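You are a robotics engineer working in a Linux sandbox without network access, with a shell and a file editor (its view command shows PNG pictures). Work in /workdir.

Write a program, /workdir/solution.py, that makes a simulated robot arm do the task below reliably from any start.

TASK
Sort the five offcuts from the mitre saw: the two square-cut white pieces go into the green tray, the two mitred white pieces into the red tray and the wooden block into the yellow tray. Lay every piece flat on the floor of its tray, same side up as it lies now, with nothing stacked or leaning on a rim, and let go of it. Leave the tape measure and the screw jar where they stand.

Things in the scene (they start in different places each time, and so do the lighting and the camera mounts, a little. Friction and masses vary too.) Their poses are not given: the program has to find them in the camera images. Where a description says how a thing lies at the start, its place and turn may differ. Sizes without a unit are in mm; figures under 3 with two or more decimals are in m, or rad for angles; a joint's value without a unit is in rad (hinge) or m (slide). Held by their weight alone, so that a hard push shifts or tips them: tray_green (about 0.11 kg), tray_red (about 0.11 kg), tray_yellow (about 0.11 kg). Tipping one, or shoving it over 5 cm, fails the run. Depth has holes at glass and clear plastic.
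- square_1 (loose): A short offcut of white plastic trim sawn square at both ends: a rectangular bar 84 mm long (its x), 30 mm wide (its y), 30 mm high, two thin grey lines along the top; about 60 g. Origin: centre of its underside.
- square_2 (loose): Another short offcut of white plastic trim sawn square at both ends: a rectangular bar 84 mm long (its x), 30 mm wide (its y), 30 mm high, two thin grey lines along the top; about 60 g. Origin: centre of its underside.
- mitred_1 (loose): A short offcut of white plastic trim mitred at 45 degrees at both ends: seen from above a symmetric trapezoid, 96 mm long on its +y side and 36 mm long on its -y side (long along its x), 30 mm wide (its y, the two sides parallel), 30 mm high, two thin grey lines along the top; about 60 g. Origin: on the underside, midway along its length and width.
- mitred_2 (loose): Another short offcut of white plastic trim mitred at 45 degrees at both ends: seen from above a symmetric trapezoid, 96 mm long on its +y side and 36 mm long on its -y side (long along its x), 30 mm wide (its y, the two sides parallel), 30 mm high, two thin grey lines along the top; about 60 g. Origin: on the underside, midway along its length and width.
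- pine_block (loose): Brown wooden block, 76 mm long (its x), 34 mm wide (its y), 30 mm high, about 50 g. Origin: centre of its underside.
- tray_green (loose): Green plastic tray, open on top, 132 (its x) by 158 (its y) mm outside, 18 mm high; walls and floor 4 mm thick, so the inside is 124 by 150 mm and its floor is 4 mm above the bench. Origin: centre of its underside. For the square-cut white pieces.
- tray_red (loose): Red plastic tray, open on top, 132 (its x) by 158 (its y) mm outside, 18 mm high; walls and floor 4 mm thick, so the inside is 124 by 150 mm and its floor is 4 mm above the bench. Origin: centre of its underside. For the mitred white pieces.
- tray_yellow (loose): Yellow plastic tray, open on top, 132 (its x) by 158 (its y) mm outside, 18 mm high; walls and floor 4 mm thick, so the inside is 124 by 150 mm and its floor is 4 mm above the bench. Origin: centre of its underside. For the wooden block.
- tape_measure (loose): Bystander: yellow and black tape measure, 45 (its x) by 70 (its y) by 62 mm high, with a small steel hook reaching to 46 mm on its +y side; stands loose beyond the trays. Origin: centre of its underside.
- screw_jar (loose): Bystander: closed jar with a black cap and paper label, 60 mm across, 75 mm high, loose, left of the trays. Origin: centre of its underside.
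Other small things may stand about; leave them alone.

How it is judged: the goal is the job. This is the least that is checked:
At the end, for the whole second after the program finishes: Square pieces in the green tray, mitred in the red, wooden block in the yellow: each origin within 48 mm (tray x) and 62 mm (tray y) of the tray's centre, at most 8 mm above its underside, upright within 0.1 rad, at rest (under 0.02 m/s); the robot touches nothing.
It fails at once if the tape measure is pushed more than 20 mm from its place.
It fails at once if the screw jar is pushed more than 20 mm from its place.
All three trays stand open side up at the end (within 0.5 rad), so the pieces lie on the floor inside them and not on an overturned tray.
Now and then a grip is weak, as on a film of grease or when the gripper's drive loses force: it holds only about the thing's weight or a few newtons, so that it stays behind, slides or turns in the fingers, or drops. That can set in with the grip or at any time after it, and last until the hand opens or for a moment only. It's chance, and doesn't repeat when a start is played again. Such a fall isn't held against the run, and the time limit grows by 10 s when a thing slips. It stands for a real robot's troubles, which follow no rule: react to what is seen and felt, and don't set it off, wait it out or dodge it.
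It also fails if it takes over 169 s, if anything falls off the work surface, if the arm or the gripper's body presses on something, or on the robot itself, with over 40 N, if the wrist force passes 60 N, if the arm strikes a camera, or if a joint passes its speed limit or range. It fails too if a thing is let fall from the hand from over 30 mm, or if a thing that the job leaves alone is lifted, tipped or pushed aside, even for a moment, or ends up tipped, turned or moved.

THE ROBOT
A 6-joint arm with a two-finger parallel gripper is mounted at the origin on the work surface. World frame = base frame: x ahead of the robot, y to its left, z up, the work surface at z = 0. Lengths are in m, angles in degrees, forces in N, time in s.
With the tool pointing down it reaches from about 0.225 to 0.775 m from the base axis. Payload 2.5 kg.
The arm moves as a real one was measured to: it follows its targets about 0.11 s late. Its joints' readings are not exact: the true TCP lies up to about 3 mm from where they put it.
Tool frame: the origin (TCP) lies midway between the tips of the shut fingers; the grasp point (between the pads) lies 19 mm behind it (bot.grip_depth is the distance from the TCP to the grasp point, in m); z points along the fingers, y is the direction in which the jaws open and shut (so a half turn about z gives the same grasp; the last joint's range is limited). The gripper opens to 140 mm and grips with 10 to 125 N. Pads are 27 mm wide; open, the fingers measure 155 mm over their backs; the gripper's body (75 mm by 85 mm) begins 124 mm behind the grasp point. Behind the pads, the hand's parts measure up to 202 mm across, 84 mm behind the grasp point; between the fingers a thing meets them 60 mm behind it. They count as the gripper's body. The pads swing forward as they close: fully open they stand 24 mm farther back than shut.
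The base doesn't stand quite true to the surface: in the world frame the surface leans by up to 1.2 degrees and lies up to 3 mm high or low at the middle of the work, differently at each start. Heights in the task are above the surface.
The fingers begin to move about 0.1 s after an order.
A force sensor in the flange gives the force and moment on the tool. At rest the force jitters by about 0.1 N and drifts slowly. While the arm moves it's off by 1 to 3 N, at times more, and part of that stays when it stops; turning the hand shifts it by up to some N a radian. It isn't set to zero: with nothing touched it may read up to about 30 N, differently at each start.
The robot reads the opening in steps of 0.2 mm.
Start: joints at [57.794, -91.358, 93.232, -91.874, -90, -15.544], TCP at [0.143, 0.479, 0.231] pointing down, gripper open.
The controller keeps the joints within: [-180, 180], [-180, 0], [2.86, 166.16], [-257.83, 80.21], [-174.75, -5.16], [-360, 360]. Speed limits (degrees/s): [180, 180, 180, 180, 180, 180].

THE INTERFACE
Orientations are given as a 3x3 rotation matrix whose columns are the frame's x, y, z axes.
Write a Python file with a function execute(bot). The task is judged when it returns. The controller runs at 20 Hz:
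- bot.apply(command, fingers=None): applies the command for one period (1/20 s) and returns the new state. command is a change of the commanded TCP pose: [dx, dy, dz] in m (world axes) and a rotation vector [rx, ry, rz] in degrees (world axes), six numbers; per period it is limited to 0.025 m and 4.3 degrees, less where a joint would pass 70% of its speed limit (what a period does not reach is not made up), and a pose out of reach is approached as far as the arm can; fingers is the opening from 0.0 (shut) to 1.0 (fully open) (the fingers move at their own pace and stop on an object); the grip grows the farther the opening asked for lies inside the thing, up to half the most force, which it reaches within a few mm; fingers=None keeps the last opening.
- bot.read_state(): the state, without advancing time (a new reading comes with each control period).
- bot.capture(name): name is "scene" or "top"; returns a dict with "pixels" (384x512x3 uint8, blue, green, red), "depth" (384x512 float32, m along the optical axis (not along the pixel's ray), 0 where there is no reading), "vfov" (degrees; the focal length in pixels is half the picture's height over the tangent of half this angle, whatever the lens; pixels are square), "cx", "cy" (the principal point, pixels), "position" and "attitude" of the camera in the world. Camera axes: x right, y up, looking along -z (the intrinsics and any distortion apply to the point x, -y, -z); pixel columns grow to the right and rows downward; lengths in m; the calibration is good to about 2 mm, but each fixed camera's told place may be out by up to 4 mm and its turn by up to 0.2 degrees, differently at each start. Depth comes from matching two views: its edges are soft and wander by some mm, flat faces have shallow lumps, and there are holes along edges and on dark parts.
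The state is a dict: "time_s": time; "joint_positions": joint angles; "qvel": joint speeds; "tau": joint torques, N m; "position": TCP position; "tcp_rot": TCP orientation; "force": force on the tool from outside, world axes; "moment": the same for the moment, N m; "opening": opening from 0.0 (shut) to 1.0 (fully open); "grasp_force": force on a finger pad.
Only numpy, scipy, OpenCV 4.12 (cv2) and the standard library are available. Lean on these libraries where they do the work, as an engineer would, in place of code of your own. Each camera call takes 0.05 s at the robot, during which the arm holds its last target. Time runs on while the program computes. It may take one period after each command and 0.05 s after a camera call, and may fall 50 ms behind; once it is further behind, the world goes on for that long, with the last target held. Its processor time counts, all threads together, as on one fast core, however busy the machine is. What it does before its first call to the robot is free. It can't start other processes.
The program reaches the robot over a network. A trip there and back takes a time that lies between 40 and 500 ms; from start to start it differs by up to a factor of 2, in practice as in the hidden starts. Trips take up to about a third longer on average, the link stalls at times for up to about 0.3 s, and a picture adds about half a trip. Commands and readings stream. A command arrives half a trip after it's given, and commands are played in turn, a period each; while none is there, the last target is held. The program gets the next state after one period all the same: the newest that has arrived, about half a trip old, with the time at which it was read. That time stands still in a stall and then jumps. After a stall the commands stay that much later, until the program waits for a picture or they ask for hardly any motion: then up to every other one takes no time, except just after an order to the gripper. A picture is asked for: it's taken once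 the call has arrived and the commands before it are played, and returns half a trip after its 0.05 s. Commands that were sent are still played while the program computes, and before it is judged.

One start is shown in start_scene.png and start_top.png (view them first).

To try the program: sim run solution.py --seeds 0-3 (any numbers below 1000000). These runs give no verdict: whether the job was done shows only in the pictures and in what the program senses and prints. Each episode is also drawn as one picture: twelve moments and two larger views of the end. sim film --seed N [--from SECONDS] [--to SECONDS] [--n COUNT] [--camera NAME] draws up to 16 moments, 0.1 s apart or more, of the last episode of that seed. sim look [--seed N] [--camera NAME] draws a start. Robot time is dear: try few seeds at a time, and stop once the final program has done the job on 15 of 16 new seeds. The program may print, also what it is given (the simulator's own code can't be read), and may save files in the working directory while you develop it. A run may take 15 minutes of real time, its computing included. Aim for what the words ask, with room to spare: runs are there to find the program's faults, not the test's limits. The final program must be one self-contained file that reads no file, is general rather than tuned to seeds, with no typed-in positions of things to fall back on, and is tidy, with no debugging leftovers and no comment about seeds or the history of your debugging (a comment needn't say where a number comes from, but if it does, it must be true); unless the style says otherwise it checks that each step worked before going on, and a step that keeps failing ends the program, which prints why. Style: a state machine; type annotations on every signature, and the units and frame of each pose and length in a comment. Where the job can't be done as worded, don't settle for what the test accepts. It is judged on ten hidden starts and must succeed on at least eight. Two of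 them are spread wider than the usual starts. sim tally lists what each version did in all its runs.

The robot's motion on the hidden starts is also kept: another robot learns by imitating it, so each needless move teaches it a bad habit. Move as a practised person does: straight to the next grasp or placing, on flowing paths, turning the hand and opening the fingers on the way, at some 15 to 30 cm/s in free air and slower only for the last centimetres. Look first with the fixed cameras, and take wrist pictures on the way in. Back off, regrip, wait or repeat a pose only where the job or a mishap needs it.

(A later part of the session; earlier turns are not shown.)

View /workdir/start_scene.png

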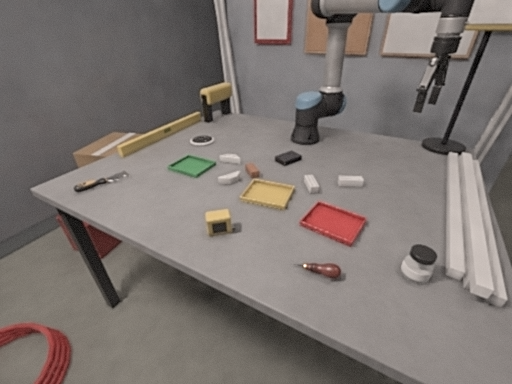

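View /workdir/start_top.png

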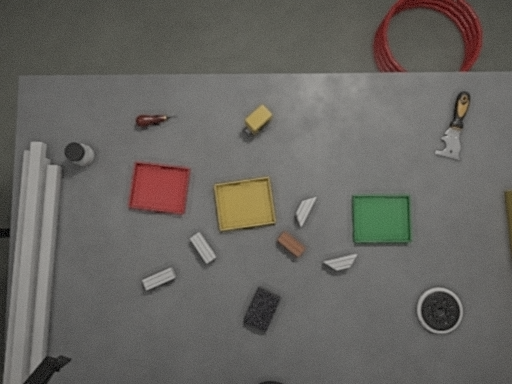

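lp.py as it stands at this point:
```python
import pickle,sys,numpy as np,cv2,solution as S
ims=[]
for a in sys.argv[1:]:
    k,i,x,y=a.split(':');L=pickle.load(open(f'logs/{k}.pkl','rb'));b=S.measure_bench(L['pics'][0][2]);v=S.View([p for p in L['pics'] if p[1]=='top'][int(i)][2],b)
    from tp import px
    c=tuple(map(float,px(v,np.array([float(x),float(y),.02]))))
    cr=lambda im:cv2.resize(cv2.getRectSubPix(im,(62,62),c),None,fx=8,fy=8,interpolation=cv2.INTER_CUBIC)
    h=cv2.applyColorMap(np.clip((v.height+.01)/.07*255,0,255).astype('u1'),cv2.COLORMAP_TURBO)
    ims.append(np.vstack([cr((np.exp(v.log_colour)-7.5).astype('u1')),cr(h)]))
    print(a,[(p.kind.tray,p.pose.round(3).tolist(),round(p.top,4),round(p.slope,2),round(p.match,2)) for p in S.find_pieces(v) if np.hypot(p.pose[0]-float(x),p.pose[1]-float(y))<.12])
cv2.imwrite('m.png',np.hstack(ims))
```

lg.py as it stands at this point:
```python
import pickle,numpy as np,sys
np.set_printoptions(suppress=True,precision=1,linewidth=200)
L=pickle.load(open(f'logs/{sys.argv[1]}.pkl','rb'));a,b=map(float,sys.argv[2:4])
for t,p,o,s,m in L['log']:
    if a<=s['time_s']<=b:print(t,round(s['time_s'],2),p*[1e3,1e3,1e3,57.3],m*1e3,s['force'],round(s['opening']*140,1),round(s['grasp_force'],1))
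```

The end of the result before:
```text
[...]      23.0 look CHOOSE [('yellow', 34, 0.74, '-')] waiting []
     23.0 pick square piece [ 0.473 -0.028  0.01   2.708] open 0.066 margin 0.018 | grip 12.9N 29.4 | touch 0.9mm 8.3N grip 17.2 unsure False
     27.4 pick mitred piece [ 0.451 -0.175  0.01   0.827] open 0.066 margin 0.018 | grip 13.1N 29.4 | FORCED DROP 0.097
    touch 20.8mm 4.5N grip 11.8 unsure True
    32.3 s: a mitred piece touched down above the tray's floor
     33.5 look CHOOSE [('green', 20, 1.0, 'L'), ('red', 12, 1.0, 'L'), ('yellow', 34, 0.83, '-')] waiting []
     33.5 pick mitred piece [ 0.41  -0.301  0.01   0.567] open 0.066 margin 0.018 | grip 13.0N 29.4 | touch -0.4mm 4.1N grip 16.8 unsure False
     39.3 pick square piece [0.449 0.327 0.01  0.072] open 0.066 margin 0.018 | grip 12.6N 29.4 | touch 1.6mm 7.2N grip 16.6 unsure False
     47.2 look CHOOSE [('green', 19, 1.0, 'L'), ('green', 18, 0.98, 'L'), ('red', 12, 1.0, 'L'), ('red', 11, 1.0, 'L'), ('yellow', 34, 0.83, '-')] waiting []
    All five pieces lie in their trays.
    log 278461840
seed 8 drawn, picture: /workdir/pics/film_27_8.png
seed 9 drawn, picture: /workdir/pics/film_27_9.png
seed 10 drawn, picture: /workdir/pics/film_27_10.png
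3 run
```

```bash
cd /workdir; sim film --seed 9 --from 7.5 --to 17 --n 16; python3 lp.py 279172768:3:0.64:-0.1 279172768:4:0.62:-0.1 279172768:-1:0.62:-0.05 279172768:-1:0.49:0.25; python3 - <<'E'
import pickle,numpy as np,cv2
L=pickle.load(open('logs/279172768.pkl','rb'))
cv2.imwrite('m2.png',np.hstack([L['pics'][i][2]['pixels'] for i in (3,4,-1)]))
E
```

View /workdir/m2.png

```text
picture: /workdir/pics/part_0_9.png
279172768:3:0.64:-0.1 [('green', [0.62, -0.129, 0.775], np.float64(0.0377), np.float64(-0.48), 0.84)]
279172768:4:0.62:-0.1 [('green', [0.619, -0.107, 0.068], np.float64(0.0316), np.float64(0.02), 0.87)]
279172768:-1:0.62:-0.05 [('green', [0.619, -0.106, 0.082], np.float64(0.0349), np.float64(-0.07), 0.86)]
279172768:-1:0.49:0.25 [('red', [0.49, 0.293, 2.76], np.float64(0.0266), np.float64(-0.05), 0.95)]
```

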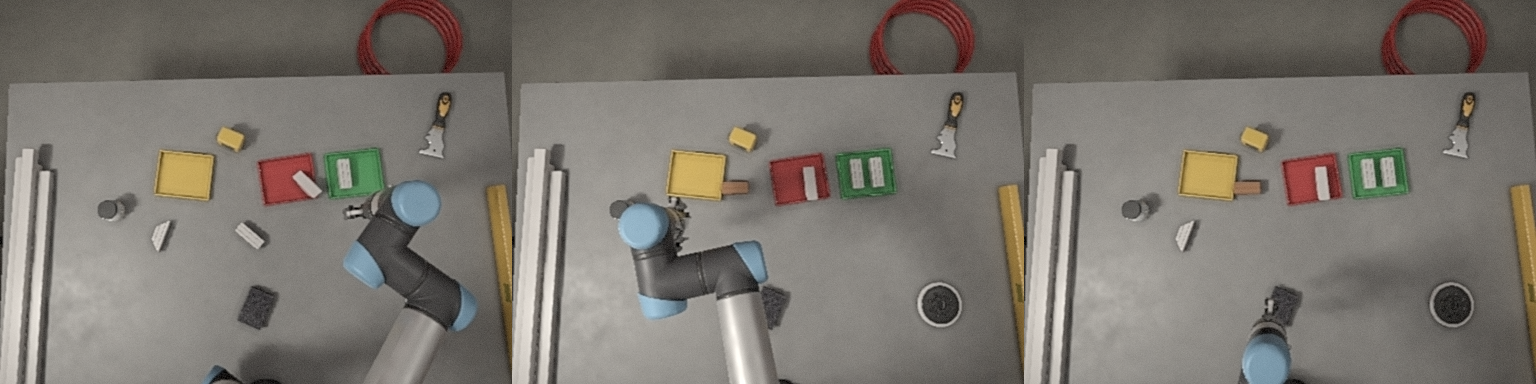

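View /workdir/pics/part_0_9.png

```bash
cd /workdir; python3 lg.py 278461840 30.9 32.5; python3 lg.py 278430554 2.4 3.6
```

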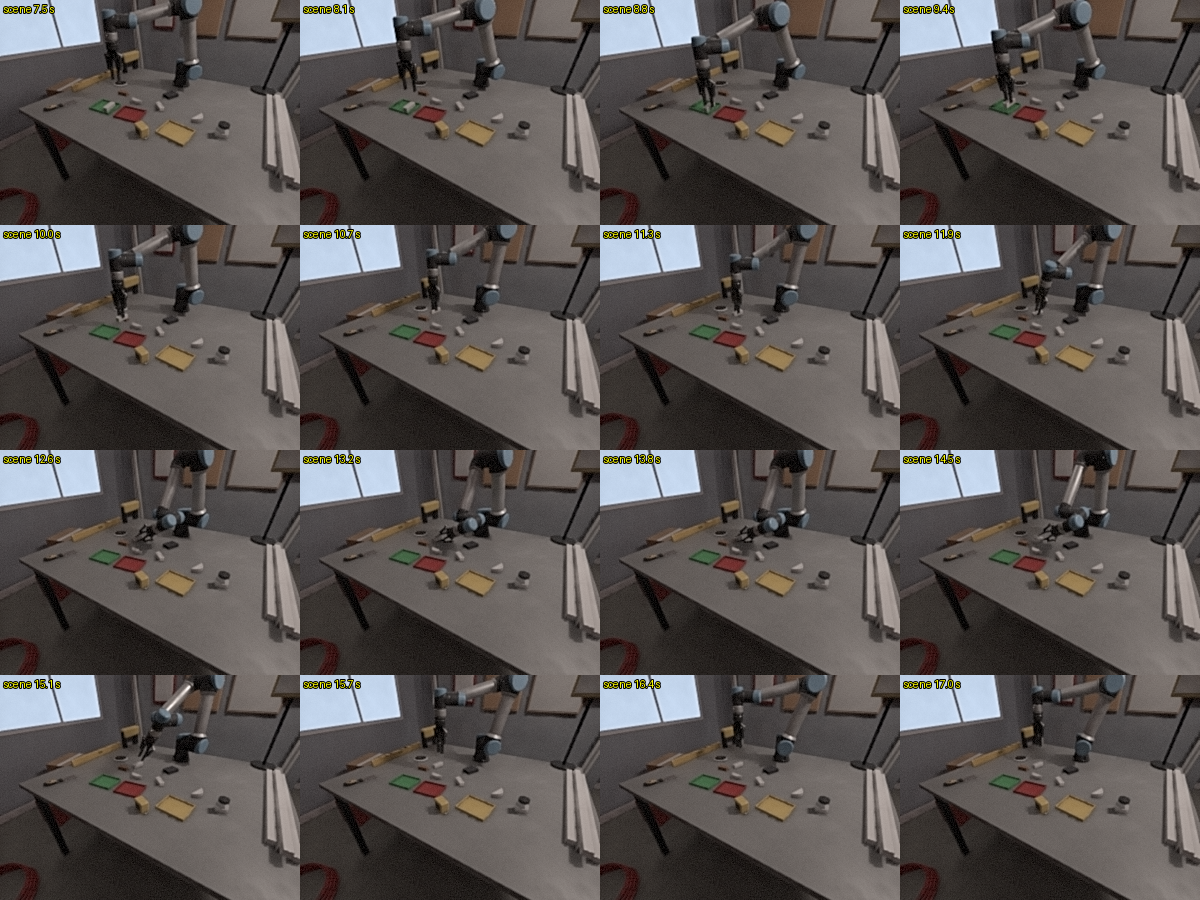

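```text
carry 30.92 [ 547.3 -111.    50.    29.7] [ 503.9 -140.1   48.8] [ 3.4 18.3  8.4] 29.4 16.4
carry 30.97 [ 556.7 -104.8   50.    28.1] [ 513.3 -133.8   49.5] [ 3.7 17.6  9. ] 29.4 16.4
carry 31.02 [566.2 -98.5  50.   26.6] [ 522.7 -127.6   49.8] [ 4.4 16.7  9.1] 29.4 16.4
carry 31.07 [575.7 -92.3  50.   25. ] [ 532.2 -121.3   50. ] [ 4.1 18.6  8.2] 29.4 16.4
carry 31.12 [585.2 -86.   50.   23.4] [ 541.6 -115.    50. ] [ 4.3 19.1  8.8] 29.4 16.4
carry 31.17 [594.6 -79.8  50.   21.8] [ 551.1 -108.8   50.1] [ 4.8 18.8  8.1] 29.4 16.4
carry 31.22 [604.1 -73.5  50.   20.3] [ 560.5 -102.5   50.1] [ 4.8 18.5  8.3] 29.4 16.4
carry 31.27 [613.6 -67.3  50.   18.7] [570.  -96.3  50.1] [ 4.7 17.3  8.9] 29.4 16.4
carry 31.32 [623.  -61.   49.9  17.1] [579.5 -90.   50.1] [ 4.8 18.3  8.7] 29.4 16.4
carry 31.37 [632.5 -54.8  49.7  15.5] [589.  -83.8  50.1] [ 5.6 19.6  8.7] 29.4 16.4
carry 31.42 [642.  -48.5  49.3  14. ] [598.5 -77.5  50.1] [ 4.9 18.1  8.9] 29.4 16.4
carry 31.46 [651.4 -42.3  48.7  12.4] [607.9 -71.3  50. ] [ 4.4 18.6  9.4] 30.4 0.0
carry 31.52 [660.9 -36.1  47.8  10.8] [615.8 -66.   50. ] [ 3.4 17.1  9.4] 31.0 0.0
carry 31.57 [670.  -30.   46.4   9.3] [626.9 -58.8  49.9] [ 3.4 17.1  8.2] 29.4 8.3
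carry 31.62 [678.  -24.8  44.4   7.9] [636.4 -52.5  49.6] [ 5.1 17.7  9.4] 29.0 11.1
carry 31.67 [684.1 -20.7  41.8   6.8] [645.8 -46.3  49.1] [ 5.2 19.3  9.8] 29.0 11.2
carry 31.72 [687.7 -18.3  38.4   6.1] [655.3 -40.1  48.3] [ 5.2 18.8  8.8] 29.0 11.2
set_down 31.77 [689.  -17.5  34.    5.7] [664.4 -34.   47.1] [ 5.5 18.9  9.6] 29.0 11.2
set_down 31.82 [689.  -17.5  33.3   5.7] [672.6 -28.5  45.4] [ 6.1 18.7 10. ] 29.0 11.2
set_down 31.87 [689.  -17.5  32.6   5.7] [679.4 -23.9  43.1] [ 7.  19.1  9.3] 29.0 11.2
set_down 31.89 [689.  -17.5  31.9   5.7] [684.3 -20.7  40. ] [ 5.5 18.8 11.7] 29.0 11.5
set_down 31.97 [689.  -17.5  31.2   5.7] [685.8 -19.6  38.2] [ 5.2 17.9 13.4] 29.0 11.8
release 32.02 [689.  -17.5  30.5   5.7] [688.2 -18.   34.8] [ 1.3 17.9 26.2] 29.0 12.8
release 32.07 [689.  -17.5  33.5   5.7] [688.9 -17.7  33.9] [-0.  18.4 29.2] 29.0 13.0
release 32.11 [689.  -17.5  33.5   5.7] [689.4 -17.7  33.8] [-1.5 18.5 33. ] 29.0 13.3
release 32.17 [689.  -17.5  33.5   5.7] [689.7 -17.7  33.7] [-1.2 18.4 36.1] 29.2 13.7
release 32.22 [689.  -17.5  33.5   5.7] [689.9 -17.8  33.6] [ 4.2 17.5 19.9] 29.0 12.4
release 32.27 [689.  -17.5  33.5   5.7] [689.9 -17.7  33.9] [ 5.  18.1  8.8] 37.0 0.0
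withdraw 32.32 [689.  -17.5  33.5   5.7] [689.4 -17.6  33.7] [ 5.4 17.9  9.7] 43.7 0.0
withdraw 32.37 [689.  -17.5  35.3   5.7] [689.1 -17.5  33.5] [ 5.4 18.   9.5] 44.0 0.0
withdraw 32.41 [689.  -17.5  38.3   5.7] [689.1 -17.5  33.5] [ 4.8 17.9  9.5] 44.0 0.0
withdraw 32.47 [689.  -17.5  43.4   5.7] [689.1 -17.5  33.5] [ 5.  17.9  9.4] 44.0 0.0
reach 2.4 [367.4 250.7  14.9  33.3] [366.7 251.4  42.8] [-2.3  4.9  7.2] 66.1 0.0
reach 2.45 [367.4 250.7  11.9  33.3] [367.1 250.9  34.9] [-3.   5.1  8.3] 66.1 0.0
reach 2.49 [367.4 250.7  10.4  33.3] [367.3 250.7  29.3] [-2.7  4.7  8.3] 66.1 0.0
grip 2.55 [367.4 250.7  10.   33.3] [367.4 250.7  24.9] [-3.5  4.8  7.7] 66.1 0.0
grip 2.6 [367.4 250.7  10.   33.3] [367.4 250.7  19.4] [-3.3  4.5  7.1] 66.1 0.0
grip 2.65 [367.4 250.7  10.   33.3] [367.3 250.7  15.4] [-3.6  4.4  7.2] 65.1 0.0
grip 2.69 [367.4 250.7  10.   33.3] [367.2 250.6  12.6] [-3.1  4.1  7.8] 56.1 0.0
grip 2.75 [367.4 250.7  10.   33.3] [367.3 250.7  11.4] [-3.5  4.6  8.4] 41.5 0.0
grip 2.8 [367.4 250.7  10.   33.3] [367.3 250.7  10.4] [-3.4  4.7  9.9] 30.2 1.5
grip 2.85 [367.4 250.7  10.   33.3] [367.3 250.7  10.1] [-4.4  4.2 13.1] 29.2 15.7
carry 2.9 [367.4 250.7  10.   33.3] [367.5 250.7  10.2] [-4.6  4.  12.6] 29.2 15.8
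carry 2.94 [367.4 250.7  11.9  33.3] [367.5 250.7  10.2] [-4.3  3.8 12.7] 29.2 15.8
carry 2.99 [367.4 250.7  15.1  33.3] [367.6 250.7  10.2] [-3.2  4.6  9.8] 29.2 15.7
carry 3.04 [367.5 250.5  20.5  33.1] [367.6 250.7  10.2] [-2.9  4.5  7.9] 29.2 15.5
carry 3.09 [368.3 249.3  27.9  32.8] [367.5 250.7  10.2] [-3.1  4.2  7. ] 29.5 11.0
carry 3.15 [370.3 246.   36.   32.2] [367.3 250.6  10.7] [-3.4  5.   7. ] 29.9 3.3
carry 3.2 [374.  240.   43.4  31.6] [367.2 250.6  13. ] [-3.3  6.   6.8] 29.9 2.8
carry 3.25 [379.  232.1  49.1  30.9] [367.2 250.4  16.7] [-3.6  5.4  6.3] 29.9 2.5
carry 3.29 [384.5 223.1  53.3  30.3] [367.7 249.8  22.2] [-4.1  6.7  6.6] 29.9 2.0
carry 3.34 [390.3 213.8  56.   29.6] [368.7 248.3  27.8] [-3.5  6.4  8.3] 28.9 0.0
carry 3.4 [396.3 204.2  57.9  28.9] [371.1 244.8  35.1] [-4.3  6.   8.9] 28.7 0.0
carry 3.44 [400.4 197.5  57.9  28.4] [375.5 238.2  43. ] [-3.9  7.1  8.6] 28.7 0.0
carry 3.5 [402.9 193.5  57.9  28.2] [379.5 232.   47.7] [-4.1  5.5  8.2] 28.7 0.0
withdraw 3.55 [403.9 191.9  57.9  28. ] [385.6 222.2  52.6] [-3.1  5.3  8.5] 28.7 0.0
withdraw 3.59 [403.9 191.9  59.6  28. ] [391.2 213.2  55.4] [-2.3  4.3  8.9] 28.7 0.0
```

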